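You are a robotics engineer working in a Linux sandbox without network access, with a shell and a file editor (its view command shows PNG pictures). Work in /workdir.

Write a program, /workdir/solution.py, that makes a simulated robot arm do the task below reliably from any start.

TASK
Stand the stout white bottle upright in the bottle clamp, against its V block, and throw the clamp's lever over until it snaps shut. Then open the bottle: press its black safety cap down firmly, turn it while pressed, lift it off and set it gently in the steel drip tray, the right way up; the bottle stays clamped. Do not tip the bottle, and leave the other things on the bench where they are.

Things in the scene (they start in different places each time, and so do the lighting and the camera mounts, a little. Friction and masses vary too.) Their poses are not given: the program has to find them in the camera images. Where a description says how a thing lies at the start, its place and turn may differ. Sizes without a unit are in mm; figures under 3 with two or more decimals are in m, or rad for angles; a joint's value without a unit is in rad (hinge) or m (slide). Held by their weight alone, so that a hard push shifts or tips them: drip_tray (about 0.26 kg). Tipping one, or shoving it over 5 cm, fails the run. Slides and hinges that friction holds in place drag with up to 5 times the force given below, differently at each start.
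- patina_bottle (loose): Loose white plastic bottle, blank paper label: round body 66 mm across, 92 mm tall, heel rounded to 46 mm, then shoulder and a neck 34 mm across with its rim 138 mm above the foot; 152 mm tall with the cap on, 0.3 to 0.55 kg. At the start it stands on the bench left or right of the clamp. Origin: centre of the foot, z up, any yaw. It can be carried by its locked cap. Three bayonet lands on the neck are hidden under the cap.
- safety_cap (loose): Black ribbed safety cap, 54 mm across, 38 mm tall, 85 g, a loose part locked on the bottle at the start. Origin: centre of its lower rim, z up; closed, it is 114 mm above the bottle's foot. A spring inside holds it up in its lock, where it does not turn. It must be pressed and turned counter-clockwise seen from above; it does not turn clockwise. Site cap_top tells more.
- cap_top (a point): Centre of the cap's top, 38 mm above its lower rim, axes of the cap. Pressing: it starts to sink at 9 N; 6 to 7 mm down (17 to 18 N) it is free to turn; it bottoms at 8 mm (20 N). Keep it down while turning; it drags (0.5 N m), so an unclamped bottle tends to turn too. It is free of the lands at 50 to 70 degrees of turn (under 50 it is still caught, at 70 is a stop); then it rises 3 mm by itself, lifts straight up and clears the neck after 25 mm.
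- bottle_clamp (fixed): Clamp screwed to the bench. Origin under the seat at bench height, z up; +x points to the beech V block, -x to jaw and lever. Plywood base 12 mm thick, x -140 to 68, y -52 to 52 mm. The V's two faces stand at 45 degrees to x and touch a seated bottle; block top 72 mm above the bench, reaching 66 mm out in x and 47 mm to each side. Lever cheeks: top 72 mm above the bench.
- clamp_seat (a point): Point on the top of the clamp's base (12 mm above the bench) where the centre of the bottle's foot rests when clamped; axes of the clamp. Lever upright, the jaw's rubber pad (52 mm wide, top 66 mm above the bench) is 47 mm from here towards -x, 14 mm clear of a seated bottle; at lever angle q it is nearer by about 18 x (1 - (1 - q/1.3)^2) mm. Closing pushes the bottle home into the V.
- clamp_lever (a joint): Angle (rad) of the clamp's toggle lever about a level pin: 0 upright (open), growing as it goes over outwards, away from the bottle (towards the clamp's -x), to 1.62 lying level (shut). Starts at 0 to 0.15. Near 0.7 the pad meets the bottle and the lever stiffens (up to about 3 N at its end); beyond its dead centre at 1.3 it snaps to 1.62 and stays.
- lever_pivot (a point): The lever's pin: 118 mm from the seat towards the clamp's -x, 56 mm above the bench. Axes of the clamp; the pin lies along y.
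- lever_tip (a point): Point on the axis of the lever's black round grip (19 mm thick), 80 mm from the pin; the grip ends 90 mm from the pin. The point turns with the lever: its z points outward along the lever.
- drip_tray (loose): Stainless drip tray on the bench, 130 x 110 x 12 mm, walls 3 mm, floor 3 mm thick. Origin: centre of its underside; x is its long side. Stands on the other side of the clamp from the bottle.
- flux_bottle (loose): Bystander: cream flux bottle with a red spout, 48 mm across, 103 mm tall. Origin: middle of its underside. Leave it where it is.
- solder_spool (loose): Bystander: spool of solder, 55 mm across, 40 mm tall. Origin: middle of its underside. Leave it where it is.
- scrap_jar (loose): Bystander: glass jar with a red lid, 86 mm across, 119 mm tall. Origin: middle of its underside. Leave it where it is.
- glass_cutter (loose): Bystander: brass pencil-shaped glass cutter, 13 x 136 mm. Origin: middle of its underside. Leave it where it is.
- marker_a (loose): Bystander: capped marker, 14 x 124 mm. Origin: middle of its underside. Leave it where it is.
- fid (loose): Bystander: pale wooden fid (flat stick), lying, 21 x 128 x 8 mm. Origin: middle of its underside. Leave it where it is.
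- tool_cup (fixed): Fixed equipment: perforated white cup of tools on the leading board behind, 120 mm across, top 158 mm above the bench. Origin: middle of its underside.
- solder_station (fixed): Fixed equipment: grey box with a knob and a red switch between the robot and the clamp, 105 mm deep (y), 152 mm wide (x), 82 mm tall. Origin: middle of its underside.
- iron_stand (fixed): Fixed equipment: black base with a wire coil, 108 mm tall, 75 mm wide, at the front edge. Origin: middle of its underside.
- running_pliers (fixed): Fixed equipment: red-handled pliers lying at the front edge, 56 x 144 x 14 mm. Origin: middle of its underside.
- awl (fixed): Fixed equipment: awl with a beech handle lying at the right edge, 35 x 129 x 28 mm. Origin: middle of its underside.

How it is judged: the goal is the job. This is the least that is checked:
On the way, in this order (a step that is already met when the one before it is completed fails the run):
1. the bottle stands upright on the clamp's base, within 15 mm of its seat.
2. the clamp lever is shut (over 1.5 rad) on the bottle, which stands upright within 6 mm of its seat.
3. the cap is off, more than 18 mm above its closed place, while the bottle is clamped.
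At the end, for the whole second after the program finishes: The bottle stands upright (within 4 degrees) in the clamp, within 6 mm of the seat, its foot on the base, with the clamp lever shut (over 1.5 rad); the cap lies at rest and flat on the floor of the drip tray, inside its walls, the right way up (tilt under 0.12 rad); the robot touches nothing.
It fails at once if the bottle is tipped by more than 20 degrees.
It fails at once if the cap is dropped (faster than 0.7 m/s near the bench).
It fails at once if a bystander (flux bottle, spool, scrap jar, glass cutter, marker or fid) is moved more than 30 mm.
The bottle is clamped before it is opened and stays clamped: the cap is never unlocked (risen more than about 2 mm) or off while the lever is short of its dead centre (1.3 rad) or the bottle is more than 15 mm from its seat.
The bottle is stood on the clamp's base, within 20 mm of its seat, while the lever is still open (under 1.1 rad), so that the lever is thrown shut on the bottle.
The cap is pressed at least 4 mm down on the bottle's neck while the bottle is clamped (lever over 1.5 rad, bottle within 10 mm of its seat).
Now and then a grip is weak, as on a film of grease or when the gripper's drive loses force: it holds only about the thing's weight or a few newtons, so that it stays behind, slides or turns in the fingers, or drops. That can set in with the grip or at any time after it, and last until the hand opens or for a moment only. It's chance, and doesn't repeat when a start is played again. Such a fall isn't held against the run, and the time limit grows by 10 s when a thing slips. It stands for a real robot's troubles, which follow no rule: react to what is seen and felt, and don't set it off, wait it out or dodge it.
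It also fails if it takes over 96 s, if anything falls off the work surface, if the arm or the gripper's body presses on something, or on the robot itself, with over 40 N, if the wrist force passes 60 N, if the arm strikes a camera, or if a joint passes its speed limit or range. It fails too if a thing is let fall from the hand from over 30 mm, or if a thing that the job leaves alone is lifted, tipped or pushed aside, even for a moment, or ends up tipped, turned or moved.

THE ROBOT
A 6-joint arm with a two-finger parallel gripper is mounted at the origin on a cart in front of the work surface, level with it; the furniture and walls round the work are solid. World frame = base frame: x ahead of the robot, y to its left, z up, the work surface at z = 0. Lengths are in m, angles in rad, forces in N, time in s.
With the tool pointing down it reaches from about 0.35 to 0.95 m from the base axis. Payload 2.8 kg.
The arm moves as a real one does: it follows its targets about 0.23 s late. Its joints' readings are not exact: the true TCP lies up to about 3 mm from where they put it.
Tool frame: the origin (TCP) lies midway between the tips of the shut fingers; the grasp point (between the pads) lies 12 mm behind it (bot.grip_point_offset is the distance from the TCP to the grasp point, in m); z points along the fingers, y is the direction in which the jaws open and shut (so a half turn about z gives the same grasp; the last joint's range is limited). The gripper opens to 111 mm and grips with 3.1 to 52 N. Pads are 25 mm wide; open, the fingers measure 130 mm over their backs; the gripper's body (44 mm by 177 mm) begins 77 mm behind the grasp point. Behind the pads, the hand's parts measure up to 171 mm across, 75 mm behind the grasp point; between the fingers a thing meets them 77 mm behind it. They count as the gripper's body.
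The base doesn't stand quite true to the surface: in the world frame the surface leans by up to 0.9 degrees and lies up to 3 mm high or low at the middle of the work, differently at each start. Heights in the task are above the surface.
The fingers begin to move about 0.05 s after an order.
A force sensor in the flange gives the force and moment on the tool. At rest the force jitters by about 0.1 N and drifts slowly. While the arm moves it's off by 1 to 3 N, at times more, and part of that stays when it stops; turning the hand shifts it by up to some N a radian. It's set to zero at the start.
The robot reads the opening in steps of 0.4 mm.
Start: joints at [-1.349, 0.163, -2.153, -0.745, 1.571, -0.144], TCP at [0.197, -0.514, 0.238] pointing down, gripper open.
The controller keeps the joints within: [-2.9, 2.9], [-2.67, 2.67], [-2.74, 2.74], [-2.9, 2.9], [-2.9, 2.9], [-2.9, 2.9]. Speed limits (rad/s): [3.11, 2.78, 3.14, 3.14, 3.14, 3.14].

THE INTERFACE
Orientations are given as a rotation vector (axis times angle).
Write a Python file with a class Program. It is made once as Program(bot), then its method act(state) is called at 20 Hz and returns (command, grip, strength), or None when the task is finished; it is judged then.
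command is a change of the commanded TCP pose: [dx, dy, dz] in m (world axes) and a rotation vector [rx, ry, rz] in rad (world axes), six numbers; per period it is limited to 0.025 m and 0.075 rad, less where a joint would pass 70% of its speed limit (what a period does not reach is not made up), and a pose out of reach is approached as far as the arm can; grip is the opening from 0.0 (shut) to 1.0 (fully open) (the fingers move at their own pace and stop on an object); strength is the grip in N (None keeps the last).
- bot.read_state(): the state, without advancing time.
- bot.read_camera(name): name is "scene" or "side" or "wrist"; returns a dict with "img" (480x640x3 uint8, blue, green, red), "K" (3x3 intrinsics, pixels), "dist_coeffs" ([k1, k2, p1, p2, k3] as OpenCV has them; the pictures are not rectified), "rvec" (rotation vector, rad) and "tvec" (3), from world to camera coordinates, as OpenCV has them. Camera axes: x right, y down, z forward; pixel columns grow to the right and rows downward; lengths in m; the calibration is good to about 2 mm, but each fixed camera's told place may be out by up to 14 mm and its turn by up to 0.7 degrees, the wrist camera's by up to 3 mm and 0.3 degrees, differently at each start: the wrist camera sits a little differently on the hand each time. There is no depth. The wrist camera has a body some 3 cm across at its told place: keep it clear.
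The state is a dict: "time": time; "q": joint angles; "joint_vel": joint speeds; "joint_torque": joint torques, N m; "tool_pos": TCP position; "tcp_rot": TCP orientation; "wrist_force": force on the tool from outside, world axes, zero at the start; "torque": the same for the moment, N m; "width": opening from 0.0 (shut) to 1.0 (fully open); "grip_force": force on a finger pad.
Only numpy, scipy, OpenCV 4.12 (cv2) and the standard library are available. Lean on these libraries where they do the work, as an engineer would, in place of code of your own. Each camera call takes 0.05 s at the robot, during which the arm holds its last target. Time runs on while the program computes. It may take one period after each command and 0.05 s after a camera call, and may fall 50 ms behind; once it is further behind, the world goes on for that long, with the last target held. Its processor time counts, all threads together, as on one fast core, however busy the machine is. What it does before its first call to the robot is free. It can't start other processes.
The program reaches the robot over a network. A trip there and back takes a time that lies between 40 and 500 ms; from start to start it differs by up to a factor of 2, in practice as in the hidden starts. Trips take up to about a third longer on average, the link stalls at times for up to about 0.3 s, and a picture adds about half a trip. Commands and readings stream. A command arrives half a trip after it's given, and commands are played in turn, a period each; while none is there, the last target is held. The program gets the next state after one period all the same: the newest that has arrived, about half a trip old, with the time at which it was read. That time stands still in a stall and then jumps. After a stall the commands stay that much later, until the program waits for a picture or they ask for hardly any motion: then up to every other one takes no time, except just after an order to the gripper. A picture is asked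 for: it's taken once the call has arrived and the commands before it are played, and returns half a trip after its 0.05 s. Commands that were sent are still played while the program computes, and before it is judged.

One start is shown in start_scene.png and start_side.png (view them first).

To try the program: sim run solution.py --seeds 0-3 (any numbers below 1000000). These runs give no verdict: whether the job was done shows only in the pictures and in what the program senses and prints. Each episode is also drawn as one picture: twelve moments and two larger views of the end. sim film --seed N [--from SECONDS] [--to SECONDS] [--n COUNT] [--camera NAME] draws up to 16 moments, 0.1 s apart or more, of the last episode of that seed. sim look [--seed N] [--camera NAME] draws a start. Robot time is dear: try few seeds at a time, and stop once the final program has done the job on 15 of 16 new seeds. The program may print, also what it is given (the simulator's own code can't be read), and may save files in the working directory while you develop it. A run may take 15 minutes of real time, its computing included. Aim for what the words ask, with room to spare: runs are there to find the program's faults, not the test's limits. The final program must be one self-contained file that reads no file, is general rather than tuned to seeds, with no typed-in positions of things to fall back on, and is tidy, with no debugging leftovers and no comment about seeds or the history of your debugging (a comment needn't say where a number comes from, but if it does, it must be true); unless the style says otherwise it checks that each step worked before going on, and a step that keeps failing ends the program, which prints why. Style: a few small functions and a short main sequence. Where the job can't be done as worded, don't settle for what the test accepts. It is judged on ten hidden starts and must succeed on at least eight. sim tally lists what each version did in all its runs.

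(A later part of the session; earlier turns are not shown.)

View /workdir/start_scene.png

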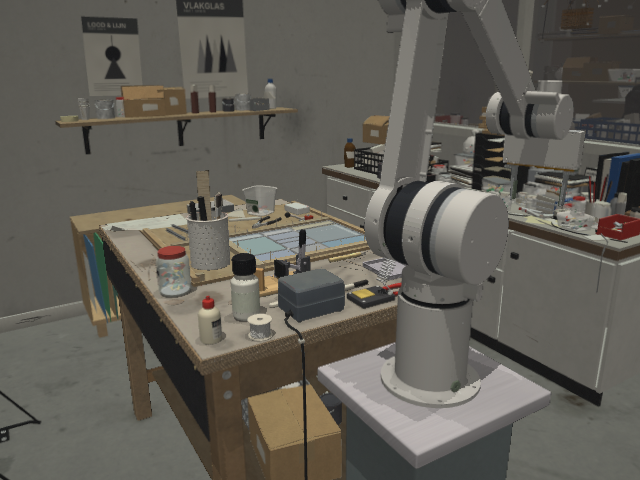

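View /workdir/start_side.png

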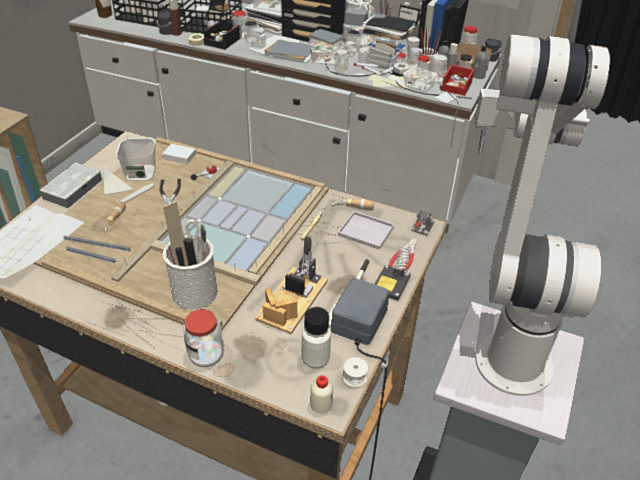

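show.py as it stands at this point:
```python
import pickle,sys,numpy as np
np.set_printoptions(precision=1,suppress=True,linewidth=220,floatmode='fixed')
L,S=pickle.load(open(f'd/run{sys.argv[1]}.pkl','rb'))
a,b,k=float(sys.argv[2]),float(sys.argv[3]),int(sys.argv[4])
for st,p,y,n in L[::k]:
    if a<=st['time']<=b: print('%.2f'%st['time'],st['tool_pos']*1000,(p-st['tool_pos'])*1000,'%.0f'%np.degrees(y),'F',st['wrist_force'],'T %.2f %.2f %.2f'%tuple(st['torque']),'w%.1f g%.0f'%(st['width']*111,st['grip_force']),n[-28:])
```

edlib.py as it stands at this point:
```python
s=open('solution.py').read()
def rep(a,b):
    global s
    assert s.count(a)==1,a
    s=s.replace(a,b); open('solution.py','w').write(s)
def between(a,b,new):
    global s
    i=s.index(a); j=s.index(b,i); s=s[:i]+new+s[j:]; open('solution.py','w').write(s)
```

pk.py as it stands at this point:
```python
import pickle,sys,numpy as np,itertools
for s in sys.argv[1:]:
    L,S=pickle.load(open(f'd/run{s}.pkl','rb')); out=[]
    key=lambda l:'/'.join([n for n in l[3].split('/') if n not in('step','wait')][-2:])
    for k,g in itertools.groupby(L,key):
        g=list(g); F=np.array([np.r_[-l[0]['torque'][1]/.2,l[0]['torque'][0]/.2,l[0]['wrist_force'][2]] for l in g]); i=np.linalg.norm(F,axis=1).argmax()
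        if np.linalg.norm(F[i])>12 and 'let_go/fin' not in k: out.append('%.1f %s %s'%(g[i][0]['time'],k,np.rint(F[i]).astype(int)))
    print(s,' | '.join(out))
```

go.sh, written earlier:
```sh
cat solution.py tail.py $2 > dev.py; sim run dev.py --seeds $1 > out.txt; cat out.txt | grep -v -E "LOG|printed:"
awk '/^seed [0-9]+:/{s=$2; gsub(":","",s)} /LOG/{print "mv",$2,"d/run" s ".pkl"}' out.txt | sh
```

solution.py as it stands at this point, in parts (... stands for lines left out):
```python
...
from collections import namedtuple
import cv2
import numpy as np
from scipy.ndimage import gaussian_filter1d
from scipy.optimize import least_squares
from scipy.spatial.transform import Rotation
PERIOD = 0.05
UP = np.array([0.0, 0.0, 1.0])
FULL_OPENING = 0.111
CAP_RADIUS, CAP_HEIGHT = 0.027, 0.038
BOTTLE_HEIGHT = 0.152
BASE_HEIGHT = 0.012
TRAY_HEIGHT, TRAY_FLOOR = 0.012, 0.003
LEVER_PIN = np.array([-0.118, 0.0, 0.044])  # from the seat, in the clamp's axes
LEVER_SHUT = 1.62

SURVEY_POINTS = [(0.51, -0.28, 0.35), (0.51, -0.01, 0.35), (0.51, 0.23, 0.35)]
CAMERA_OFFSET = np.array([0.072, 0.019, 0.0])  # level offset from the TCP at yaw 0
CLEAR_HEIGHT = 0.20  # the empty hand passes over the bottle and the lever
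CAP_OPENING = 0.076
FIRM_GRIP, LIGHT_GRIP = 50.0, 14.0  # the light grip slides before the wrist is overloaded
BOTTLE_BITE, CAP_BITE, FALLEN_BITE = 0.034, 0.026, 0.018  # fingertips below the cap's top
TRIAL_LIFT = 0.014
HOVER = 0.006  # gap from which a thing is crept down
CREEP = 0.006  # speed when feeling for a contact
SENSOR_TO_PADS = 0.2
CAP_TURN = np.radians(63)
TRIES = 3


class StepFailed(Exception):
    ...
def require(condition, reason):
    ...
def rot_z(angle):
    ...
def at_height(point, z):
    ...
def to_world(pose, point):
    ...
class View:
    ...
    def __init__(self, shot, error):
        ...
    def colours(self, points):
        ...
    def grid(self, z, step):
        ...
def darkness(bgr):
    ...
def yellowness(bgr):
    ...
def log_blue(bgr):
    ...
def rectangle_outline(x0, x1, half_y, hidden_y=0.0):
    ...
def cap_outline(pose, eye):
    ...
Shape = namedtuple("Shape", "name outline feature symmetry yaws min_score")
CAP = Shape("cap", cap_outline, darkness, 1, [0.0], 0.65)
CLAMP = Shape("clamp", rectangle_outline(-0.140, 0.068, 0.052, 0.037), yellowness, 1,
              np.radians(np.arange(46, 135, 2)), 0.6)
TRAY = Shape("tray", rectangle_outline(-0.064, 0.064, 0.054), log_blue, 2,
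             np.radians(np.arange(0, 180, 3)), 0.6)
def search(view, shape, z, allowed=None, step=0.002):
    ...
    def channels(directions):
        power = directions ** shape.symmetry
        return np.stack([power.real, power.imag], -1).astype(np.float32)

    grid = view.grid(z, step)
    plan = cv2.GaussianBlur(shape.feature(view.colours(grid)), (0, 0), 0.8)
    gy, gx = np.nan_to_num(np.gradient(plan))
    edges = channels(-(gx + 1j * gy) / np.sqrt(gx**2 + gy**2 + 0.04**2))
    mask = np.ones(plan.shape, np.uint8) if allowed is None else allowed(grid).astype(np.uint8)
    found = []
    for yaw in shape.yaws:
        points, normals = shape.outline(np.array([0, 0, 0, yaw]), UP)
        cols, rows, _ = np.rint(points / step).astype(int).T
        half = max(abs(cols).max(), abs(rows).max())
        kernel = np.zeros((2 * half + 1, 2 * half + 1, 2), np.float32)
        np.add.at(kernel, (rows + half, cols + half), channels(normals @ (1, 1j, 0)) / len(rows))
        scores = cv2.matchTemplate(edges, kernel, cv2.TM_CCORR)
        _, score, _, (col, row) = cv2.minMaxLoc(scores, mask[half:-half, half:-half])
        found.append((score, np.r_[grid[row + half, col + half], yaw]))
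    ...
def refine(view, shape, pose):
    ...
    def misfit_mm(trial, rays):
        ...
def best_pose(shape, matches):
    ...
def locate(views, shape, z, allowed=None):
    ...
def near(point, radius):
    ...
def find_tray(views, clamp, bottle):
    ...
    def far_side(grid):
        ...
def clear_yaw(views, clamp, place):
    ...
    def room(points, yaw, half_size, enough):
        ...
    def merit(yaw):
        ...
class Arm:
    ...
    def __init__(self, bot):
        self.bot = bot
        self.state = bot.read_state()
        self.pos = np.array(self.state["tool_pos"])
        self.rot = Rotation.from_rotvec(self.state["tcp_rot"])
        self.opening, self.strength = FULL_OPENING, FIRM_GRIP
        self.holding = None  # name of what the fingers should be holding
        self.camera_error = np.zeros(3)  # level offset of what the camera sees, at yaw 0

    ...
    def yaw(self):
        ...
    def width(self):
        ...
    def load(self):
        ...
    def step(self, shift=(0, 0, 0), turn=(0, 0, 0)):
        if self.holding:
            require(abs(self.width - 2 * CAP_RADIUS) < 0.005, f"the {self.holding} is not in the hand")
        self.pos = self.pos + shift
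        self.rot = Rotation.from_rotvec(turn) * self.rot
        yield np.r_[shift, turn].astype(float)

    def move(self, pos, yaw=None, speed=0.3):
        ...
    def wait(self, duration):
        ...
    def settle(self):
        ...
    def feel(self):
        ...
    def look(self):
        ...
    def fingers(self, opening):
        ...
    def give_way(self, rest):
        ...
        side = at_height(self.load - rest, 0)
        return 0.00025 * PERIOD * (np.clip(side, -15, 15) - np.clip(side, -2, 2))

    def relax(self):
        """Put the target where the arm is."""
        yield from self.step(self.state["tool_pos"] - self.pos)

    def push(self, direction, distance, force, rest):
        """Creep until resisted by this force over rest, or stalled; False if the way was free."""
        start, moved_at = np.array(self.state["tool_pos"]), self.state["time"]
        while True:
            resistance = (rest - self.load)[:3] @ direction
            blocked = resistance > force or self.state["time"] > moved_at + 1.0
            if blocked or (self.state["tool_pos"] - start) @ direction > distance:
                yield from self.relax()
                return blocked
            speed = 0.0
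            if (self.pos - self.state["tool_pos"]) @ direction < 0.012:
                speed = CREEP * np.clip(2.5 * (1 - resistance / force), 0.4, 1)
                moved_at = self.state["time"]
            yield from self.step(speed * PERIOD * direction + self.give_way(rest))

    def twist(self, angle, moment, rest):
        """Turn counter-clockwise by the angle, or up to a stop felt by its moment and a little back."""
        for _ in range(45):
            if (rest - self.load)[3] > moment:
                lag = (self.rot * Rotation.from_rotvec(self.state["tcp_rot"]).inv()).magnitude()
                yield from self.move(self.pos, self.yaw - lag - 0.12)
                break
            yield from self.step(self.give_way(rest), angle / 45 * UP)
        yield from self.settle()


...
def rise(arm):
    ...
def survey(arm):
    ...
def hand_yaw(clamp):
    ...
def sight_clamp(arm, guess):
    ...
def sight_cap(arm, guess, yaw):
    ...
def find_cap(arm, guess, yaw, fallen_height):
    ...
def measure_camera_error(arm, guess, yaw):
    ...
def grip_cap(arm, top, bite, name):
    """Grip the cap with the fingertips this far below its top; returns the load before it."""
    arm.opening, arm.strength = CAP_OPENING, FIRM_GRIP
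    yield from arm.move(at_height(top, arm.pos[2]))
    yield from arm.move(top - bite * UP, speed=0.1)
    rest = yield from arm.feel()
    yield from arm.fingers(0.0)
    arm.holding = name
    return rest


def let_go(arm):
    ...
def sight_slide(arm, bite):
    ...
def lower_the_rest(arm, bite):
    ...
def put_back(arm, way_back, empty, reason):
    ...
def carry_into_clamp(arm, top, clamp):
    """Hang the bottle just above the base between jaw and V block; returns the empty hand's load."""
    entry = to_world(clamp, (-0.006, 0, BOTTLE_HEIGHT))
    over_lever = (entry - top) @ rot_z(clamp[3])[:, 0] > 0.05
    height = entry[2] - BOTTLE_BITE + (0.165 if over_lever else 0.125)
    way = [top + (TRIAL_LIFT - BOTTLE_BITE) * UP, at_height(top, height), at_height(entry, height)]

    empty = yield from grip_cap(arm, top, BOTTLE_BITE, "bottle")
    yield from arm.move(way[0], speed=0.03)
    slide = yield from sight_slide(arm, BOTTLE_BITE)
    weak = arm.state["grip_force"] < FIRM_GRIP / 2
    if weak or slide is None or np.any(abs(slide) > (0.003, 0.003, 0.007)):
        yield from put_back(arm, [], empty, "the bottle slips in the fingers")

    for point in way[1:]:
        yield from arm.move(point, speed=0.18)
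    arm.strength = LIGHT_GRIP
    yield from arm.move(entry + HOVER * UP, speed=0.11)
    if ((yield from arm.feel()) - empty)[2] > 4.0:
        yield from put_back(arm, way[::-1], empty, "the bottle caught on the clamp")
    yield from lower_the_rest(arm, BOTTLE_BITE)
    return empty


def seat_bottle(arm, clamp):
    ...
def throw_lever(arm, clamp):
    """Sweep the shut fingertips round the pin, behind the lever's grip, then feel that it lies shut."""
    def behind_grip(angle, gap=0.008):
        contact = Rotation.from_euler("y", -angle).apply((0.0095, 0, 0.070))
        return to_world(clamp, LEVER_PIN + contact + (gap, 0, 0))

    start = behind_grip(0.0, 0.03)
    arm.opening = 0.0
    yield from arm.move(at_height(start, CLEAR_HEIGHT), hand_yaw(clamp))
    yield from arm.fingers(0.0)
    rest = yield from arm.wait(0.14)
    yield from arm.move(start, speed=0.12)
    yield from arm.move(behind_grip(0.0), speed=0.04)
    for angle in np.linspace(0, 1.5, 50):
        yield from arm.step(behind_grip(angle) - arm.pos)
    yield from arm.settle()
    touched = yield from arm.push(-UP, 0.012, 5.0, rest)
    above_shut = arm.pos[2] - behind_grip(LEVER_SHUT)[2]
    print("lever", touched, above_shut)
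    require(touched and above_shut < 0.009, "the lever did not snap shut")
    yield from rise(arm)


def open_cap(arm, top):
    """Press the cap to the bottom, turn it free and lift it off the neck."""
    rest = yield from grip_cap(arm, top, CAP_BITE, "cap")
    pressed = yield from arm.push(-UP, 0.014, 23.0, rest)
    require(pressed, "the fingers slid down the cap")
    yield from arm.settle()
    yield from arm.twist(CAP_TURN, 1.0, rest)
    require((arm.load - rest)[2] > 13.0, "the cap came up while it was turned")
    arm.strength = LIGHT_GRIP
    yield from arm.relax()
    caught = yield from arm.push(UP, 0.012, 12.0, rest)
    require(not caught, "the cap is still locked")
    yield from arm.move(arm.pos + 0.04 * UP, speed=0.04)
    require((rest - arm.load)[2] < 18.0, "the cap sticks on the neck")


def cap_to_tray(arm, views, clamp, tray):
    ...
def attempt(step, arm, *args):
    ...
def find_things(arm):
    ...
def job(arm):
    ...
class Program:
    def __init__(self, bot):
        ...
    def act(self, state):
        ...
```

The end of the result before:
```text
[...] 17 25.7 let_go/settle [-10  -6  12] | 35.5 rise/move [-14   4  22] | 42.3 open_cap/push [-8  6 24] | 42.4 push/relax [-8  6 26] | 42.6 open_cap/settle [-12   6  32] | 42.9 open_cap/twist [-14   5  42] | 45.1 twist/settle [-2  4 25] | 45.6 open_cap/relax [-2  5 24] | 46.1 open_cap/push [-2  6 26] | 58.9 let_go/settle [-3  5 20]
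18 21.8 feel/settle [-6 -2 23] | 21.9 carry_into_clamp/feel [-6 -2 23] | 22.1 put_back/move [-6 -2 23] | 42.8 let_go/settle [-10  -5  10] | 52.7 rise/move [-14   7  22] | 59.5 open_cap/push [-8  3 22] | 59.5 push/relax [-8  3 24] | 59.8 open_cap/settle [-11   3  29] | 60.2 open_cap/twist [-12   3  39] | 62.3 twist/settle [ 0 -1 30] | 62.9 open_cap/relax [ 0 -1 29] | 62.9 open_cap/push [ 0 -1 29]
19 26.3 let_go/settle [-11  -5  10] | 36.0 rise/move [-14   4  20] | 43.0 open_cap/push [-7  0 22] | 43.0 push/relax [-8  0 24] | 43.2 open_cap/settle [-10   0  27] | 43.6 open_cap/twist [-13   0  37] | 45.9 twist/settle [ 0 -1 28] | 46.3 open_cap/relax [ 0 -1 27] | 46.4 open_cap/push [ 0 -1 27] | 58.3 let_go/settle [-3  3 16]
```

```bash
cd /workdir; python3 show.py 18 14.8 21.6 4; python3 - <<'E'
import pickle,numpy as np
np.set_printoptions(precision=1,suppress=True,linewidth=200)
for s in list(range(2,20)):
    L,S=pickle.load(open(f'd/run{s}.pkl','rb'))
    M=[l for l in L if 'seat_bottle' in l[3] and l[0]['grip_force']>2 and l[1][2]<l[0]['tool_pos'][2]-.001]
    print(s,[ (lambda l:(l[0]['tool_pos']-l[1])[:2]*1000)(min(M,key=lambda l:abs(l[0]['tool_pos'][2]-z))) for z in (.21,.19,.175,.15)])
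E
```

```text
14.88 [493.3 195.5 199.8] [  1.5   0.2 -31.7] -10 F [-0.2 -3.8  0.9] T 0.00 -0.02 0.08 w81.4 g0 nto_clamp/grip_cap/move/step
15.09 [498.5 196.7 192.2] [ -3.7  -1.0 -52.6] -10 F [ 0.6 -4.4  2.0] T 0.03 -0.01 0.06 w76.2 g0 nto_clamp/grip_cap/move/step
15.29 [498.4 196.6 167.1] [ -3.6  -1.0 -44.8] -10 F [ 0.4 -3.4 -0.2] T 0.01 0.01 0.05 w75.8 g0 nto_clamp/grip_cap/move/step
15.48 [497.8 196.5 141.0] [ -3.1  -0.9 -19.6] -10 F [-1.2 -3.5  1.0] T 0.02 0.01 0.07 w75.8 g0 ip_cap/feel/settle/wait/step
15.69 [496.1 196.1 124.8] [-1.3 -0.4 -3.4] -10 F [ 0.4 -3.7 -0.5] T 0.02 0.02 0.04 w75.8 g0 ip_cap/feel/settle/wait/step
15.89 [495.7 196.0 123.9] [-1.0 -0.4 -2.5] -10 F [-0.2 -3.6  1.0] T 0.02 0.01 0.06 w75.8 g0 ip_cap/feel/settle/wait/step
16.09 [495.2 195.9 123.0] [-0.4 -0.2 -1.6] -10 F [ 0.7 -3.1  0.6] T 0.02 0.01 0.04 w75.8 g0 lamp/grip_cap/feel/wait/step
16.29 [494.8 195.8 122.3] [-0.0 -0.2 -0.8] -10 F [ 1.2 -3.2  0.7] T 0.03 0.00 0.02 w75.8 g0 p/grip_cap/fingers/wait/step
16.49 [494.7 195.8 122.1] [ 0.1 -0.1 -0.7] -10 F [ 0.5 -3.6  0.7] T 0.02 0.02 0.04 w57.5 g0 p/grip_cap/fingers/wait/step
16.68 [494.7 195.8 122.1] [ 0.1 -0.1 -0.7] -10 F [ 0.4 -3.7  0.9] T 0.03 0.03 0.04 w53.9 g50 p/grip_cap/fingers/wait/step
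16.89 [494.7 195.8 122.1] [ 0.1 -0.1  4.3] -10 F [ 0.8 -3.6  0.9] T 0.07 -0.04 0.04 w53.9 g4 e/carry_into_clamp/move/step
17.08 [494.7 195.8 122.1] [ 0.1 -0.1 11.9] -10 F [ 0.7 -3.9  0.7] T 0.08 -0.04 0.03 w53.9 g4 e/carry_into_clamp/move/step
17.29 [492.4 195.3 124.2] [ 2.3  0.4 11.3] -10 F [ 0.4 -1.5 -4.4] T 0.24 -0.10 0.06 w53.5 g50 _slide/look/settle/wait/step
17.49 [492.0 195.1 132.4] [2.7 0.6 3.0] -10 F [ 0.9 -3.7 -4.6] T -0.01 -0.01 0.05 w53.5 g50 _slide/look/settle/wait/step
17.69 [494.0 194.8 135.0] [0.7 0.8 0.4] -10 F [ 0.3 -4.1 -3.2] T 0.01 -0.01 0.06 w53.5 g50 _slide/look/settle/wait/step
18.20 [495.0 194.9 136.2] [-0.2  0.7 23.4] -10 F [ 0.4 -4.1 -3.1] T -0.01 -0.01 0.07 w53.5 g50 e/carry_into_clamp/move/step
18.41 [493.8 194.7 139.5] [ 1.0  1.0 69.8] -10 F [-0.5 -3.3 -4.7] T 0.02 0.00 0.07 w53.5 g50 e/carry_into_clamp/move/step
18.60 [494.5 194.8 168.4] [ 0.3  0.8 82.2] -10 F [ 1.0 -4.4 -4.0] T 0.01 -0.01 0.05 w53.5 g50 e/carry_into_clamp/move/step
18.81 [496.2 195.2 216.8] [ 0.3 -3.7 40.5] -10 F [ 0.4 -3.9 -4.0] T 0.01 -0.01 0.05 w53.5 g50 e/carry_into_clamp/move/step
19.01 [496.3 195.3 250.5] [ 12.3 -31.7   6.8] -10 F [ 0.6 -3.0 -1.7] T 0.00 0.00 0.04 w53.5 g50 e/carry_into_clamp/move/step
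19.20 [498.7 186.6 256.5] [ 28.8 -66.8   0.8] -10 F [-0.2 -2.2 -4.3] T 0.08 0.05 0.07 w53.5 g50 e/carry_into_clamp/move/step
19.41 [512.3 155.8 260.0] [ 35.6 -83.1  -2.6] -10 F [ 0.2 -4.0 -3.1] T 0.05 0.02 0.06 w53.5 g50 e/carry_into_clamp/move/step
19.61 [531.1 113.3 261.8] [ 33.0 -78.1  -4.5] -10 F [-0.5 -4.5 -3.3] T 0.01 0.02 0.10 w53.5 g50 e/carry_into_clamp/move/step
19.81 [550.1  68.7 261.5] [ 20.5 -48.8  -4.1] -10 F [ 0.4 -4.2 -3.0] T -0.02 -0.02 0.04 w53.5 g50 e/carry_into_clamp/move/step
20.01 [564.2  34.8 260.7] [  6.4 -14.9 -16.7] -10 F [ 0.3 -2.9 -1.7] T 0.05 -0.08 0.04 w53.9 g14 e/carry_into_clamp/move/step
20.21 [568.3  22.2 255.5] [  2.3  -2.3 -40.6] -10 F [-0.2 -4.2 -3.5] T -0.05 0.04 0.05 w53.9 g14 e/carry_into_clamp/move/step
20.41 [573.6  19.9 243.3] [ -2.9  -0.0 -57.7] -10 F [ 0.9 -1.8 -2.4] T 0.02 0.02 0.03 w53.9 g14 e/carry_into_clamp/move/step
20.61 [573.4  19.6 214.2] [ -2.7   0.3 -41.8] -10 F [ 0.1 -3.3 -4.1] T 0.02 0.01 0.03 w53.9 g14 e/carry_into_clamp/move/step
20.80 [572.9  19.5 188.0] [ -2.3   0.4 -15.7] -10 F [ 1.1 -4.5 -3.7] T -0.01 0.10 0.03 w53.9 g14 _clamp/feel/settle/wait/step
21.01 [575.4  18.9 179.3] [-4.7  1.0 -7.0] -10 F [-6.5 -6.3 18.7] T -0.37 1.14 0.12 w53.9 g14 _clamp/feel/settle/wait/step
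21.20 [576.2  18.8 179.1] [-5.6  1.1 -6.7] -10 F [-6.0 -6.9 21.7] T -0.46 1.19 0.09 w53.9 g14 _clamp/feel/settle/wait/step
21.40 [576.4  18.8 179.0] [-5.8  1.2 -6.7] -10 F [-5.7 -6.9 22.5] T -0.46 1.17 0.09 w53.9 g14 _clamp/feel/settle/wait/step
21.59 [576.4  18.8 179.0] [-5.8  1.2 -6.7] -10 F [-5.7 -6.9 22.8] T -0.47 1.19 0.08 w53.9 g14 _clamp/feel/settle/wait/step
2 [array([ 3.5, -0.5]), array([ 3.2, -0.5]), array([ 1.9, -0.6]), array([-0.2, -0.1])]
3 [array([ 2.5, -0.9]), array([ 2.1, -0.9]), array([ 1.4, -0.9]), array([ 0.1, -0. ])]
4 [array([ 2.4, -1. ]), array([ 2.1, -1. ]), array([ 1. , -0.9]), array([-0., -0.])]
5 [array([1.7, 0.7]), array([0.7, 0.2]), array([-0.,  0.]), array([ 0. , -0.5])]
6 [array([1.4, 0.3]), array([0.7, 0.1]), array([ 0.5, -0.4]), array([-0.1, -0.5])]
7 [array([ 2.4, -1.5]), array([ 2.1, -1.5]), array([ 1.1, -1.2]), array([-0. , -0.1])]
8 [array([1.7, 0.1]), array([ 0.8, -0.2]), array([ 0. , -0.4]), array([ 0.1, -0.4])]
9 [array([0.8, 0.8]), array([0.2, 0.3]), array([-0.5, -0. ]), array([ 0. , -0.5])]
10 [array([ 2.9, -0.8]), array([ 2.5, -0.9]), array([ 1.7, -0.9]), array([-0.1, -0.1])]
11 [array([1.8, 0.7]), array([1. , 0.1]), array([-0.1, -0.2]), array([ 0.1, -0.5])]
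12 [array([ 2.3, -0.8]), array([ 2. , -0.8]), array([ 0.8, -0.7]), array([-0.1, -0.1])]
13 [array([ 3.5, -1.7]), array([ 2. , -1.5]), array([ 1. , -0.9]), array([-0.2, -0.3])]
14 [array([3.2, 0.1]), array([ 2.9, -0.2]), array([ 1.8, -0.4]), array([ 0. , -0.4])]
15 [array([ 3. , -0.8]), array([ 2.7, -0.8]), array([ 1.9, -0.7]), array([ 0.1, -0.3])]
16 [array([ 1.7, -0.9]), array([ 1.4, -0.9]), array([ 0.4, -0.8]), array([-0.1,  0. ])]
17 [array([2.3, 0.1]), array([1.9, 0. ]), array([ 0.7, -0.3]), array([-0.1, -0.4])]
18 [array([ 2.7, -0.4]), array([ 2.3, -0.4]), array([ 0.9, -0.2]), array([-0. , -0.3])]
19 [array([0.8, 0.1]), array([0.4, 0. ]), array([-0.1, -0.2]), array([-0. , -0.5])]
```

```bash
cd /workdir; cat > ed.py <<'E'
from edlib import *
rep('''    over_lever =''','''    entry -= DESCENT_SWING * at_height(entry, 0) / np.linalg.norm(entry[:2])
    over_lever =''')
rep("TRIAL_LIFT = 0.014\n","DESCENT_SWING = 0.002  # the arm strays this far outwards while it descends\nTRIAL_LIFT = 0.014  # the grip on the bottle is checked at this height\n")
rep('''        self.camera_error =''','''        self.least_grip = 0.0  # weakest pad force felt since it was gripped
        self.camera_error =''')
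rep('''is not in the hand")
''','''is not in the hand")
            self.least_grip = min(self.least_grip, self.state["grip_force"])
''')
rep("    arm.holding = name\n","    arm.holding, arm.least_grip = name, FIRM_GRIP\n")
rep('weak = arm.state["grip_force"] <','weak = arm.least_grip <')
between("    def push(self","    def twist(",'''    def push(self, direction, distance, force, rest, speed=CREEP):
        """Creep until resisted by this force over rest, or stalled; False if the way was free."""
        start = np.array(self.state["tool_pos"])
        moved_at = self.state["time"]
        while True:
            now, actual = self.state["time"], self.state["tool_pos"]
            resistance = (rest - self.load)[:3] @ direction
            blocked = resistance > force or now > moved_at + 1.0
            if blocked or (actual - start) @ direction > distance:
                yield from self.relax()
                return blocked
            shift = np.zeros(3)
            if now > moved_at and (self.pos - actual) @ direction < 0.012:  # on fresh readings only
                easing = np.clip(2.5 * (1 - resistance / force), 0.4, 1)
                shift = easing * speed * PERIOD * direction + self.give_way(rest)
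                moved_at = now
            yield from self.step(shift)

''')
rep("arm.push(-UP, 0.012, 5.0, rest)","arm.push(-UP, 0.014, 4.0, rest, CREEP * 0.6)")
rep('''slid down the cap")
''','''slid down the cap")
    yield from arm.step(0.0003 * UP)  # ease off the hard stop
''')
rep("mask[half:-half, half:-half])\n","mask[half:-half, half:-half])\n")
import re
t=open('solution.py').read()
t=re.sub(r'\n *print\("(held|seated|lever|final)".*','',t)
open('solution.py','w').write(t)
E
python3 ed.py; grep -n print solution.py
F=' (cap|clamp) \[[0-9. ]{2,4}\] '
sh go.sh 20-23 | grep -vE "$F"; python3 pk.py 20 21 22 23; sed -n '1,45p;175,600p' solution.py; awk 'length>100' solution.py
```

```text
557:            print(f"{arm.state['time']:.1f} s, {step.__name__}: {failure}")
579:    print("Done: the bottle is clamped and its cap lies in the tray.")
595:            print(f"Stopped: {failure}")
seed 20: ran (61.39 s, 1.27 s of it while the program computed)
  peaks (forces smoothed over 0.04 s; joint_speed as a share of its limit): {'wrist_N': 37.22, 'joint_speed': 0.44}
      5.5 cap [0.38 0.44 0.99] [0.5424 0.248  0.1519 0.    ]
      5.5 tray [0.48 0.98] [ 0.5254 -0.312   0.012   0.0524]
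    Done: the bottle is clamped and its cap lies in the tray.
seed 21: ran (60.17 s, 1.08 s of it while the program computed)
  peaks (forces smoothed over 0.04 s; joint_speed as a share of its limit): {'wrist_N': 37.4, 'joint_speed': 0.43}
      5.4 cap [0.32 0.42 0.96] [0.4916 0.2627 0.1488 0.    ]
      5.4 tray [0.59 0.9 ] [ 0.5294 -0.288   0.012   0.3142]
    Done: the bottle is clamped and its cap lies in the tray.
seed 22: ran (61.63 s, 1.3 s of it while the program computed)
  peaks (forces smoothed over 0.04 s; joint_speed as a share of its limit): {'wrist_N': 40.99, 'joint_speed': 0.44}
      5.5 cap [0.32 0.43 0.98] [0.428  0.2959 0.1428 0.    ]
      5.5 tray [0.25 0.81] [ 0.4894 -0.294   0.012   3.0892]
    Done: the bottle is clamped and its cap lies in the tray.
seed 23: ran (63.52 s, 1.26 s of it while the program computed)
  peaks (forces smoothed over 0.04 s; joint_speed as a share of its limit): {'wrist_N': 41.53, 'joint_speed': 0.51}
      5.5 cap [1.   0.38 0.4 ] [ 0.5682 -0.3178  0.1575  0.    ]
      5.5 tray [0.94 0.88] [0.4943 0.196  0.012  0.1047]
    Done: the bottle is clamped and its cap lies in the tray.
seed 20 drawn, picture: /workdir/pics/film_42_20.png
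seed 21 drawn, picture: /workdir/pics/film_42_21.png
seed 22 drawn, picture: /workdir/pics/film_42_22.png
seed 23 drawn, picture: /workdir/pics/film_42_23.png
4 run
20 36.9 rise/move [-10   4  15] | 43.7 open_cap/push [-6  0 22] | 43.8 push/relax [-7  0 23] | 43.8 cap_to_tray/open_cap [-8  0 24] | 44.1 open_cap/settle [-9  1 27] | 44.4 open_cap/twist [-10   1  37] | 46.6 twist/settle [-1  0 31] | 47.0 open_cap/relax [-2  0 30] | 47.0 open_cap/push [-2  0 30]
21 35.0 rise/move [-7  2 11] | 41.8 open_cap/push [-7  5 22] | 41.9 push/relax [-7  5 24] | 41.9 cap_to_tray/open_cap [-8  5 24] | 42.2 open_cap/settle [-8  6 28] | 42.5 open_cap/twist [-9  6 36] | 45.1 twist/settle [-1  2 32] | 45.2 open_cap/relax [ 0  2 32] | 45.2 open_cap/push [ 0  2 31]
22 36.8 rise/move [-7  5 13] | 43.5 open_cap/push [-6  7 22] | 43.6 push/relax [-7  7 24] | 43.6 cap_to_tray/open_cap [-7  8 25] | 43.9 open_cap/settle [-7  8 30] | 44.2 open_cap/twist [-9  9 39] | 46.8 twist/settle [ 0  2 24] | 47.1 open_cap/relax [ 0  2 24] | 47.2 open_cap/push [ 0  2 24]
23 44.7 open_cap/push [-8  3 24] | 44.8 push/relax [-9  3 25] | 44.8 cap_to_tray/open_cap [-9  3 26] | 45.1 open_cap/settle [-11   4  29] | 45.4 open_cap/twist [-13   4  39] | 48.0 twist/settle [-1  2 32] | 48.1 open_cap/relax [-1  2 32] | 48.1 open_cap/push [-1  2 32]
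"""Clamp the bottle, open its safety cap and set the cap in the drip tray.

Things are found by fitting their known outlines to wrist-camera pictures. The steps are
generators that yield one motion command per period. Units: m, rad, N, s. A pose is
(x, y, z, yaw) of a thing's top face; the hand always points down.
"""
from collections import namedtuple

import cv2
import numpy as np
from scipy.ndimage import gaussian_filter1d
from scipy.optimize import least_squares
from scipy.spatial.transform import Rotation

PERIOD = 0.05
UP = np.array([0.0, 0.0, 1.0])

FULL_OPENING = 0.111
CAP_RADIUS, CAP_HEIGHT = 0.027, 0.038
BOTTLE_HEIGHT = 0.152
BASE_HEIGHT = 0.012
TRAY_HEIGHT, TRAY_FLOOR = 0.012, 0.003
LEVER_PIN = np.array([-0.118, 0.0, 0.044])  # from the seat, in the clamp's axes
LEVER_SHUT = 1.62

SURVEY_POINTS = [(0.51, -0.28, 0.35), (0.51, -0.01, 0.35), (0.51, 0.23, 0.35)]
CAMERA_OFFSET = np.array([0.072, 0.019, 0.0])  # level offset from the TCP at yaw 0
CLEAR_HEIGHT = 0.20  # the empty hand passes over the bottle and the lever
CAP_OPENING = 0.076
FIRM_GRIP, LIGHT_GRIP = 50.0, 14.0  # the light grip slides before the wrist is overloaded
BOTTLE_BITE, CAP_BITE, FALLEN_BITE = 0.034, 0.026, 0.018  # fingertips below the cap's top
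DESCENT_SWING = 0.002  # the arm strays this far outwards while it descends
TRIAL_LIFT = 0.014  # the grip on the bottle is checked at this height
HOVER = 0.006  # gap from which a thing is crept down
CREEP = 0.006  # speed when feeling for a contact
SENSOR_TO_PADS = 0.2
CAP_TURN = np.radians(63)
TRIES = 3


class StepFailed(Exception):
    """A step's check did not pass."""


def require(condition, reason):
def locate(views, shape, z, allowed=None):
    return best_pose(shape, [refine(v, shape, search(v, shape, z, allowed)[1]) for v in views])


def near(point, radius):
    return lambda grid: np.linalg.norm(grid[..., :2] - point[:2], axis=-1) < radius


def find_tray(views, clamp, bottle):
    """The tray lies on the other side of the clamp from the bottle."""
    middle = to_world(clamp, (-0.036, 0, 0))[1]
    side = np.sign(middle - bottle[1])

    def far_side(grid):
        return side * (grid[..., 1] - middle) > 0.13

    views = sorted(views, key=lambda view: side * view.eye[1])[1:]
    return best_pose(TRAY, [search(view, TRAY, TRAY_HEIGHT, far_side) for view in views])


def clear_yaw(views, clamp, place):
    """Least yaw that keeps a lowered hand off the clamp, its bottle and the red-topped bystanders."""
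    tall = [cap_outline(clamp, UP)[0]]
    for view in views:
        grid = view.grid(0.11, 0.004)
        bgr = view.colours(grid)
        tall.append(grid[bgr[..., 2] > 1.8 * bgr[..., 1] + 5])
    tall, low = np.vstack(tall), CLAMP.outline(clamp, UP)[0]

    def room(points, yaw, half_size, enough):
        gaps = np.maximum(abs((points - place[:3]) @ rot_z(yaw))[:, :2] - half_size, 0)
        return np.linalg.norm(gaps, axis=1).min(initial=enough) / enough

    def merit(yaw):
        body, fingers = room(tall, yaw, (0.022, 0.089), 0.03), room(low, yaw, (0.013, 0.048), 0.015)
        return min(body, fingers) - 0.15 * abs(yaw)

    return max(np.radians(np.arange(-80, 81, 5)), key=merit)


# ---------------------------------------------------------------- moving

class Arm:
    """Keeps the commanded pose, the gripper's orders and the newest state."""

    def __init__(self, bot):
        self.bot = bot
        self.state = bot.read_state()
        self.pos = np.array(self.state["tool_pos"])
        self.rot = Rotation.from_rotvec(self.state["tcp_rot"])
        self.opening, self.strength = FULL_OPENING, FIRM_GRIP
        self.holding = None  # name of what the fingers should be holding
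        self.least_grip = 0.0  # weakest pad force felt since it was gripped
        self.camera_error = np.zeros(3)  # level offset of what the camera sees, at yaw 0

    @property
    def yaw(self):
        x, y, _ = self.rot.apply((1, 0, 0))
        return np.arctan2(y, x)

    @property
    def width(self):
        return self.state["width"] * FULL_OPENING

    @property
    def load(self):
        """Force on the pads and moment about the vertical.

        The level part of the force comes from the wrist's moment, which is the steadier reading.
        """
        moment = self.state["torque"]
        level = np.cross(UP, moment)[:2] / SENSOR_TO_PADS
        return np.r_[level, self.state["wrist_force"][2], moment[2]]

    def step(self, shift=(0, 0, 0), turn=(0, 0, 0)):
        if self.holding:
            require(abs(self.width - 2 * CAP_RADIUS) < 0.005, f"the {self.holding} is not in the hand")
            self.least_grip = min(self.least_grip, self.state["grip_force"])
        self.pos = self.pos + shift
        self.rot = Rotation.from_rotvec(turn) * self.rot
        yield np.r_[shift, turn].astype(float)

    def move(self, pos, yaw=None, speed=0.3):
        """Straight move, eased in and out; speed is its mean speed."""
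        shift = pos - self.pos
        goal = self.rot if yaw is None else Rotation.from_euler("xz", (np.pi, yaw))
        turn = (goal * self.rot.inv()).as_rotvec()
        length = np.linalg.norm(shift)
        duration = max(length / speed, 2 * np.sqrt(length), np.linalg.norm(turn) / 0.95)
        phase = np.linspace(0, 1, int(duration / PERIOD) + 2)
        for share in np.diff(3 * phase**2 - 2 * phase**3):
            yield from self.step(share * shift, share * turn)

    def wait(self, duration):
        """Hold still for this long on the robot's clock; returns the mean load."""
        end, loads = self.state["time"] + duration, []
        while self.state["time"] < end or len(loads) < duration / PERIOD:
            yield from self.step()
            loads.append(self.load)
        return np.mean(loads, 0)

    def settle(self):
        """Wait until the arm has caught up with its target."""
        yield from self.wait(0.25)
        for _ in range(20):
            lag = np.linalg.norm(self.state["tool_pos"] - self.pos)
            if lag < 0.003 and abs(self.state["joint_vel"]).max() < 0.015:
                break
            yield from self.wait(0.04)

    def feel(self):
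        """The load at rest."""
        yield from self.settle()
        return (yield from self.wait(0.14))

    def look(self):
        yield from self.settle()
        return View(self.bot.read_camera("wrist"), rot_z(self.yaw) @ self.camera_error)

    def fingers(self, opening):
        """Order an opening and wait until the fingers have reached it or stopped on a thing."""
        self.opening, start = opening, self.width
        for _ in range(15):
            before = self.width
            yield from self.wait(0.14)
            started = abs(self.width - start) > 0.003 or abs(self.width - opening) < 0.002
            if started and abs(self.width - before) < 0.0005:
                break

    def give_way(self, rest):
        """One period's level shift that eases a sideways load."""
        side = at_height(self.load - rest, 0)
        return 0.00025 * PERIOD * (np.clip(side, -15, 15) - np.clip(side, -2, 2))

    def relax(self):
        """Put the target where the arm is."""
        yield from self.step(self.state["tool_pos"] - self.pos)

    def push(self, direction, distance, force, rest, speed=CREEP):
        """Creep until resisted by this force over rest, or stalled; False if the way was free."""
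        start = np.array(self.state["tool_pos"])
        moved_at = self.state["time"]
        while True:
            now, actual = self.state["time"], self.state["tool_pos"]
            resistance = (rest - self.load)[:3] @ direction
            blocked = resistance > force or now > moved_at + 1.0
            if blocked or (actual - start) @ direction > distance:
                yield from self.relax()
                return blocked
            shift = np.zeros(3)
            if now > moved_at and (self.pos - actual) @ direction < 0.012:  # on fresh readings only
                easing = np.clip(2.5 * (1 - resistance / force), 0.4, 1)
                shift = easing * speed * PERIOD * direction + self.give_way(rest)
                moved_at = now
            yield from self.step(shift)

    def twist(self, angle, moment, rest):
        """Turn counter-clockwise by the angle, or up to a stop felt by its moment and a little back."""
        for _ in range(45):
            if (rest - self.load)[3] > moment:
                lag = (self.rot * Rotation.from_rotvec(self.state["tcp_rot"]).inv()).magnitude()
                yield from self.move(self.pos, self.yaw - lag - 0.12)
                break
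            yield from self.step(self.give_way(rest), angle / 45 * UP)
        yield from self.settle()


# ---------------------------------------------------------------- looking around

def rise(arm):
    yield from arm.move(at_height(arm.pos, max(CLEAR_HEIGHT, arm.pos[2])))


def survey(arm):
    arm.opening = FULL_OPENING
    views = []
    for point in SURVEY_POINTS:
        yield from arm.move(np.array(point), 0.0)
        views.append((yield from arm.look()))
    return views


def hand_yaw(clamp):
    """The yaw at which the jaws open along the clamp."""
    return clamp[3] - np.pi / 2


def sight_clamp(arm, guess):
    """Measure the clamp again with the camera close above it."""
    yaw = hand_yaw(guess)
    above = at_height(to_world(guess, (-0.02, 0, 0)), CLEAR_HEIGHT)
    yield from arm.move(above - rot_z(yaw) @ CAMERA_OFFSET, yaw)
    view = yield from arm.look()
    return best_pose(CLAMP, [refine(view, CLAMP, guess)])


def sight_cap(arm, guess, yaw):
    """Hover over the cap and measure the centre of its top."""
    arm.opening = FULL_OPENING
    yield from arm.move(at_height(guess, CLEAR_HEIGHT), yaw)
    view = yield from arm.look()
    return locate([view], CAP, guess[2], near(guess, 0.04))[:3]


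def find_cap(arm, guess, yaw, fallen_height):
    """Look for the cap where it should be, then all over the bench at the height it would fall to."""
    try:
        return (yield from sight_cap(arm, guess, yaw))
    except StepFailed:
        views = yield from survey(arm)
    guess = at_height(locate(views, CAP, fallen_height), fallen_height)
    return (yield from sight_cap(arm, guess, yaw))


def measure_camera_error(arm, guess, yaw):
    """See the cap from two hand yaws: the part of the result that turns with the hand is error."""
    first = yield from sight_cap(arm, guess, yaw + np.pi / 2)
    second = yield from sight_cap(arm, guess, yaw)
    turned = rot_z(yaw + np.pi / 2) - rot_z(yaw)
    error = np.r_[np.linalg.solve(turned[:2, :2], (first - second)[:2]), 0]
    require(np.linalg.norm(error) < 0.01, "two views of the cap disagree")
    return error


# ---------------------------------------------------------------- the job

def grip_cap(arm, top, bite, name):
    """Grip the cap with the fingertips this far below its top; returns the load before it."""
    arm.opening, arm.strength = CAP_OPENING, FIRM_GRIP
    yield from arm.move(at_height(top, arm.pos[2]))
    yield from arm.move(top - bite * UP, speed=0.1)
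    rest = yield from arm.feel()
    yield from arm.fingers(0.0)
    arm.holding, arm.least_grip = name, FIRM_GRIP
    return rest


def let_go(arm):
    arm.holding = None
    yield from arm.settle()
    yield from arm.fingers(max(CAP_OPENING, arm.opening))
    yield from rise(arm)


def sight_slide(arm, bite):
    """How far the held cap is from where it was gripped, or None if it cannot be made out."""
    view = yield from arm.look()
    gripped = arm.state["tool_pos"] + bite * UP
    matches = [refine(view, CAP, np.r_[gripped + dz * UP, 0]) for dz in (0.012, 0, -0.012, -0.024)]
    score, held = max(matches, key=lambda match: match[0])
    return held[:3] - gripped if score > 0.45 else None


def lower_the_rest(arm, bite):
    """Bring the held cap's top down to where the fingertips are now, allowing for any slide."""
    slide = yield from sight_slide(arm, bite)
    if slide is None:
        yield from arm.push(-UP, bite, 3.0, (yield from arm.feel()))
    else:
        yield from arm.move(arm.pos - np.clip(bite + slide[2], 0, CAP_HEIGHT) * UP, speed=0.04)


def put_back(arm, way_back, empty, reason):
    """Stand the bottle where it was picked up and give up this try."""
    for point in way_back:
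        yield from arm.move(point, speed=0.14)
    yield from arm.settle()
    yield from arm.push(-UP, TRIAL_LIFT + 0.003, 3.0, empty)
    raise StepFailed(reason)


def carry_into_clamp(arm, top, clamp):
    """Hang the bottle just above the base between jaw and V block; returns the empty hand's load."""
    entry = to_world(clamp, (-0.006, 0, BOTTLE_HEIGHT))
    entry -= DESCENT_SWING * at_height(entry, 0) / np.linalg.norm(entry[:2])
    over_lever = (entry - top) @ rot_z(clamp[3])[:, 0] > 0.05
    height = entry[2] - BOTTLE_BITE + (0.165 if over_lever else 0.125)
    way = [top + (TRIAL_LIFT - BOTTLE_BITE) * UP, at_height(top, height), at_height(entry, height)]

    empty = yield from grip_cap(arm, top, BOTTLE_BITE, "bottle")
    yield from arm.move(way[0], speed=0.03)
    slide = yield from sight_slide(arm, BOTTLE_BITE)
    weak = arm.least_grip < FIRM_GRIP / 2
    if weak or slide is None or np.any(abs(slide) > (0.003, 0.003, 0.007)):
        yield from put_back(arm, [], empty, "the bottle slips in the fingers")

    for point in way[1:]:
        yield from arm.move(point, speed=0.18)
    arm.strength = LIGHT_GRIP
    yield from arm.move(entry + HOVER * UP, speed=0.11)
    if ((yield from arm.feel()) - empty)[2] > 4.0:
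        yield from put_back(arm, way[::-1], empty, "the bottle caught on the clamp")
    yield from lower_the_rest(arm, BOTTLE_BITE)
    return empty


def seat_bottle(arm, clamp):
    """Carry the bottle under the hand into the clamp, slide it to the V block and stand it there."""
    top = yield from find_cap(arm, at_height(arm.pos, BOTTLE_HEIGHT), hand_yaw(clamp), BOTTLE_HEIGHT)
    empty = yield from carry_into_clamp(arm, top, clamp)
    hanging = yield from arm.feel()
    arm.strength = FIRM_GRIP
    if hanging[2] > empty[2] - 1.5:  # it has slid down onto the base already
        yield from arm.move(arm.pos + 0.01 * UP)
        hanging = yield from arm.feel()
    yield from arm.push(rot_z(clamp[3])[:, 0], 0.008, 1.0, hanging)
    yield from arm.push(-UP, 0.018, 3.0, empty)
    yield from let_go(arm)
    seated = to_world(clamp, BOTTLE_HEIGHT * UP)
    top = yield from sight_cap(arm, seated, arm.yaw)
    require(np.linalg.norm(top - seated) < 0.011, "the bottle is not on its seat")


def throw_lever(arm, clamp):
    """Sweep the shut fingertips round the pin, behind the lever's grip, then feel that it lies shut."""
    def behind_grip(angle, gap=0.008):
        contact = Rotation.from_euler("y", -angle).apply((0.0095, 0, 0.070))
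        return to_world(clamp, LEVER_PIN + contact + (gap, 0, 0))

    start = behind_grip(0.0, 0.03)
    arm.opening = 0.0
    yield from arm.move(at_height(start, CLEAR_HEIGHT), hand_yaw(clamp))
    yield from arm.fingers(0.0)
    rest = yield from arm.wait(0.14)
    yield from arm.move(start, speed=0.12)
    yield from arm.move(behind_grip(0.0), speed=0.04)
    for angle in np.linspace(0, 1.5, 50):
        yield from arm.step(behind_grip(angle) - arm.pos)
    yield from arm.settle()
    touched = yield from arm.push(-UP, 0.014, 4.0, rest, CREEP * 0.6)
    above_shut = arm.pos[2] - behind_grip(LEVER_SHUT)[2]
    require(touched and above_shut < 0.009, "the lever did not snap shut")
    yield from rise(arm)


def open_cap(arm, top):
    """Press the cap to the bottom, turn it free and lift it off the neck."""
    rest = yield from grip_cap(arm, top, CAP_BITE, "cap")
    pressed = yield from arm.push(-UP, 0.014, 23.0, rest)
    require(pressed, "the fingers slid down the cap")
    yield from arm.step(0.0003 * UP)  # ease off the hard stop
    yield from arm.settle()
    yield from arm.twist(CAP_TURN, 1.0, rest)
    require((arm.load - rest)[2] > 13.0, "the cap came up while it was turned")
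    arm.strength = LIGHT_GRIP
    yield from arm.relax()
    caught = yield from arm.push(UP, 0.012, 12.0, rest)
    require(not caught, "the cap is still locked")
    yield from arm.move(arm.pos + 0.04 * UP, speed=0.04)
    require((rest - arm.load)[2] < 18.0, "the cap sticks on the neck")


def cap_to_tray(arm, views, clamp, tray):
    """Take the cap off the bottle, or up from where it fell, and set it in the tray."""
    closed = to_world(clamp, BOTTLE_HEIGHT * UP)
    goal = at_height(tray, clamp[2] - BASE_HEIGHT + TRAY_FLOOR + CAP_HEIGHT)
    top = yield from find_cap(arm, closed, hand_yaw(clamp) - CAP_TURN / 2, CAP_HEIGHT)
    if top[2] > closed[2] - 0.02:
        require(np.linalg.norm((top - closed)[:2]) < 0.007, "the bottle is not clamped on its seat")
        bite = CAP_BITE
        yield from open_cap(arm, top)
    else:
        bite = FALLEN_BITE
        yield from arm.move(arm.pos, clear_yaw(views, clamp, top))
        yield from grip_cap(arm, top, bite, "cap")
        yield from rise(arm)
    yield from arm.move(at_height(goal, arm.pos[2]), clear_yaw(views, clamp, goal), speed=0.18)
    arm.strength = LIGHT_GRIP
    yield from arm.move(goal + 1.5 * HOVER * UP, speed=0.12)
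    yield from lower_the_rest(arm, bite)
    yield from arm.push(-UP, 0.02, 2.5, (yield from arm.feel()))
    yield from let_go(arm)
    top = yield from sight_cap(arm, goal, arm.yaw)
    require(np.all(abs(top - goal) < (0.018, 0.018, 0.012)), "the cap does not lie in the tray")


def attempt(step, arm, *args):
    """Run a step; if one of its checks fails, let go and start it again."""
    for _ in range(TRIES):
        try:
            return (yield from step(arm, *args))
        except StepFailed as failure:
            print(f"{arm.state['time']:.1f} s, {step.__name__}: {failure}")
            yield from let_go(arm)
    raise StepFailed(f"{step.__name__} failed {TRIES} times")


def find_things(arm):
    views = yield from survey(arm)
    bottle = at_height(locate(views, CAP, BOTTLE_HEIGHT), BOTTLE_HEIGHT)
    clamp = locate(views[1:2], CLAMP, BASE_HEIGHT)
    tray = find_tray(views, clamp, bottle)
    clamp = yield from sight_clamp(arm, clamp)
    return views, bottle, clamp, tray


def job(arm):
    views, bottle, clamp, tray = yield from attempt(find_things, arm)
    arm.camera_error = yield from attempt(measure_camera_error, arm, bottle, hand_yaw(clamp))
    clamp[:3] -= rot_z(hand_yaw(clamp)) @ arm.camera_error
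    tray[:3] -= arm.camera_error
    yield from attempt(seat_bottle, arm, clamp)
    yield from attempt(throw_lever, arm, clamp)
    yield from attempt(cap_to_tray, arm, views, clamp, tray)
    print("Done: the bottle is clamped and its cap lies in the tray.")


class Program:
    def __init__(self, bot):
        cv2.setNumThreads(1)
        self.arm = Arm(bot)
        self.commands = job(self.arm)

    def act(self, state):
        self.arm.state = state
        try:
            command = next(self.commands)
        except StopIteration:
            return None
        except StepFailed as failure:
            print(f"Stopped: {failure}")
            return None
        return command, self.arm.opening / FULL_OPENING, self.arm.strength
    """Least yaw that keeps a lowered hand off the clamp, its bottle and the red-topped bystanders."""
            require(abs(self.width - 2 * CAP_RADIUS) < 0.005, f"the {self.holding} is not in the hand")
        """Turn counter-clockwise by the angle, or up to a stop felt by its moment and a little back."""
    """Look for the cap where it should be, then all over the bench at the height it would fall to."""
    """Hang the bottle just above the base between jaw and V block; returns the empty hand's load."""
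    """Carry the bottle under the hand into the clamp, slide it to the V block and stand it there."""
    top = yield from find_cap(arm, at_height(arm.pos, BOTTLE_HEIGHT), hand_yaw(clamp), BOTTLE_HEIGHT)
    """Sweep the shut fingertips round the pin, behind the lever's grip, then feel that it lies shut."""
```

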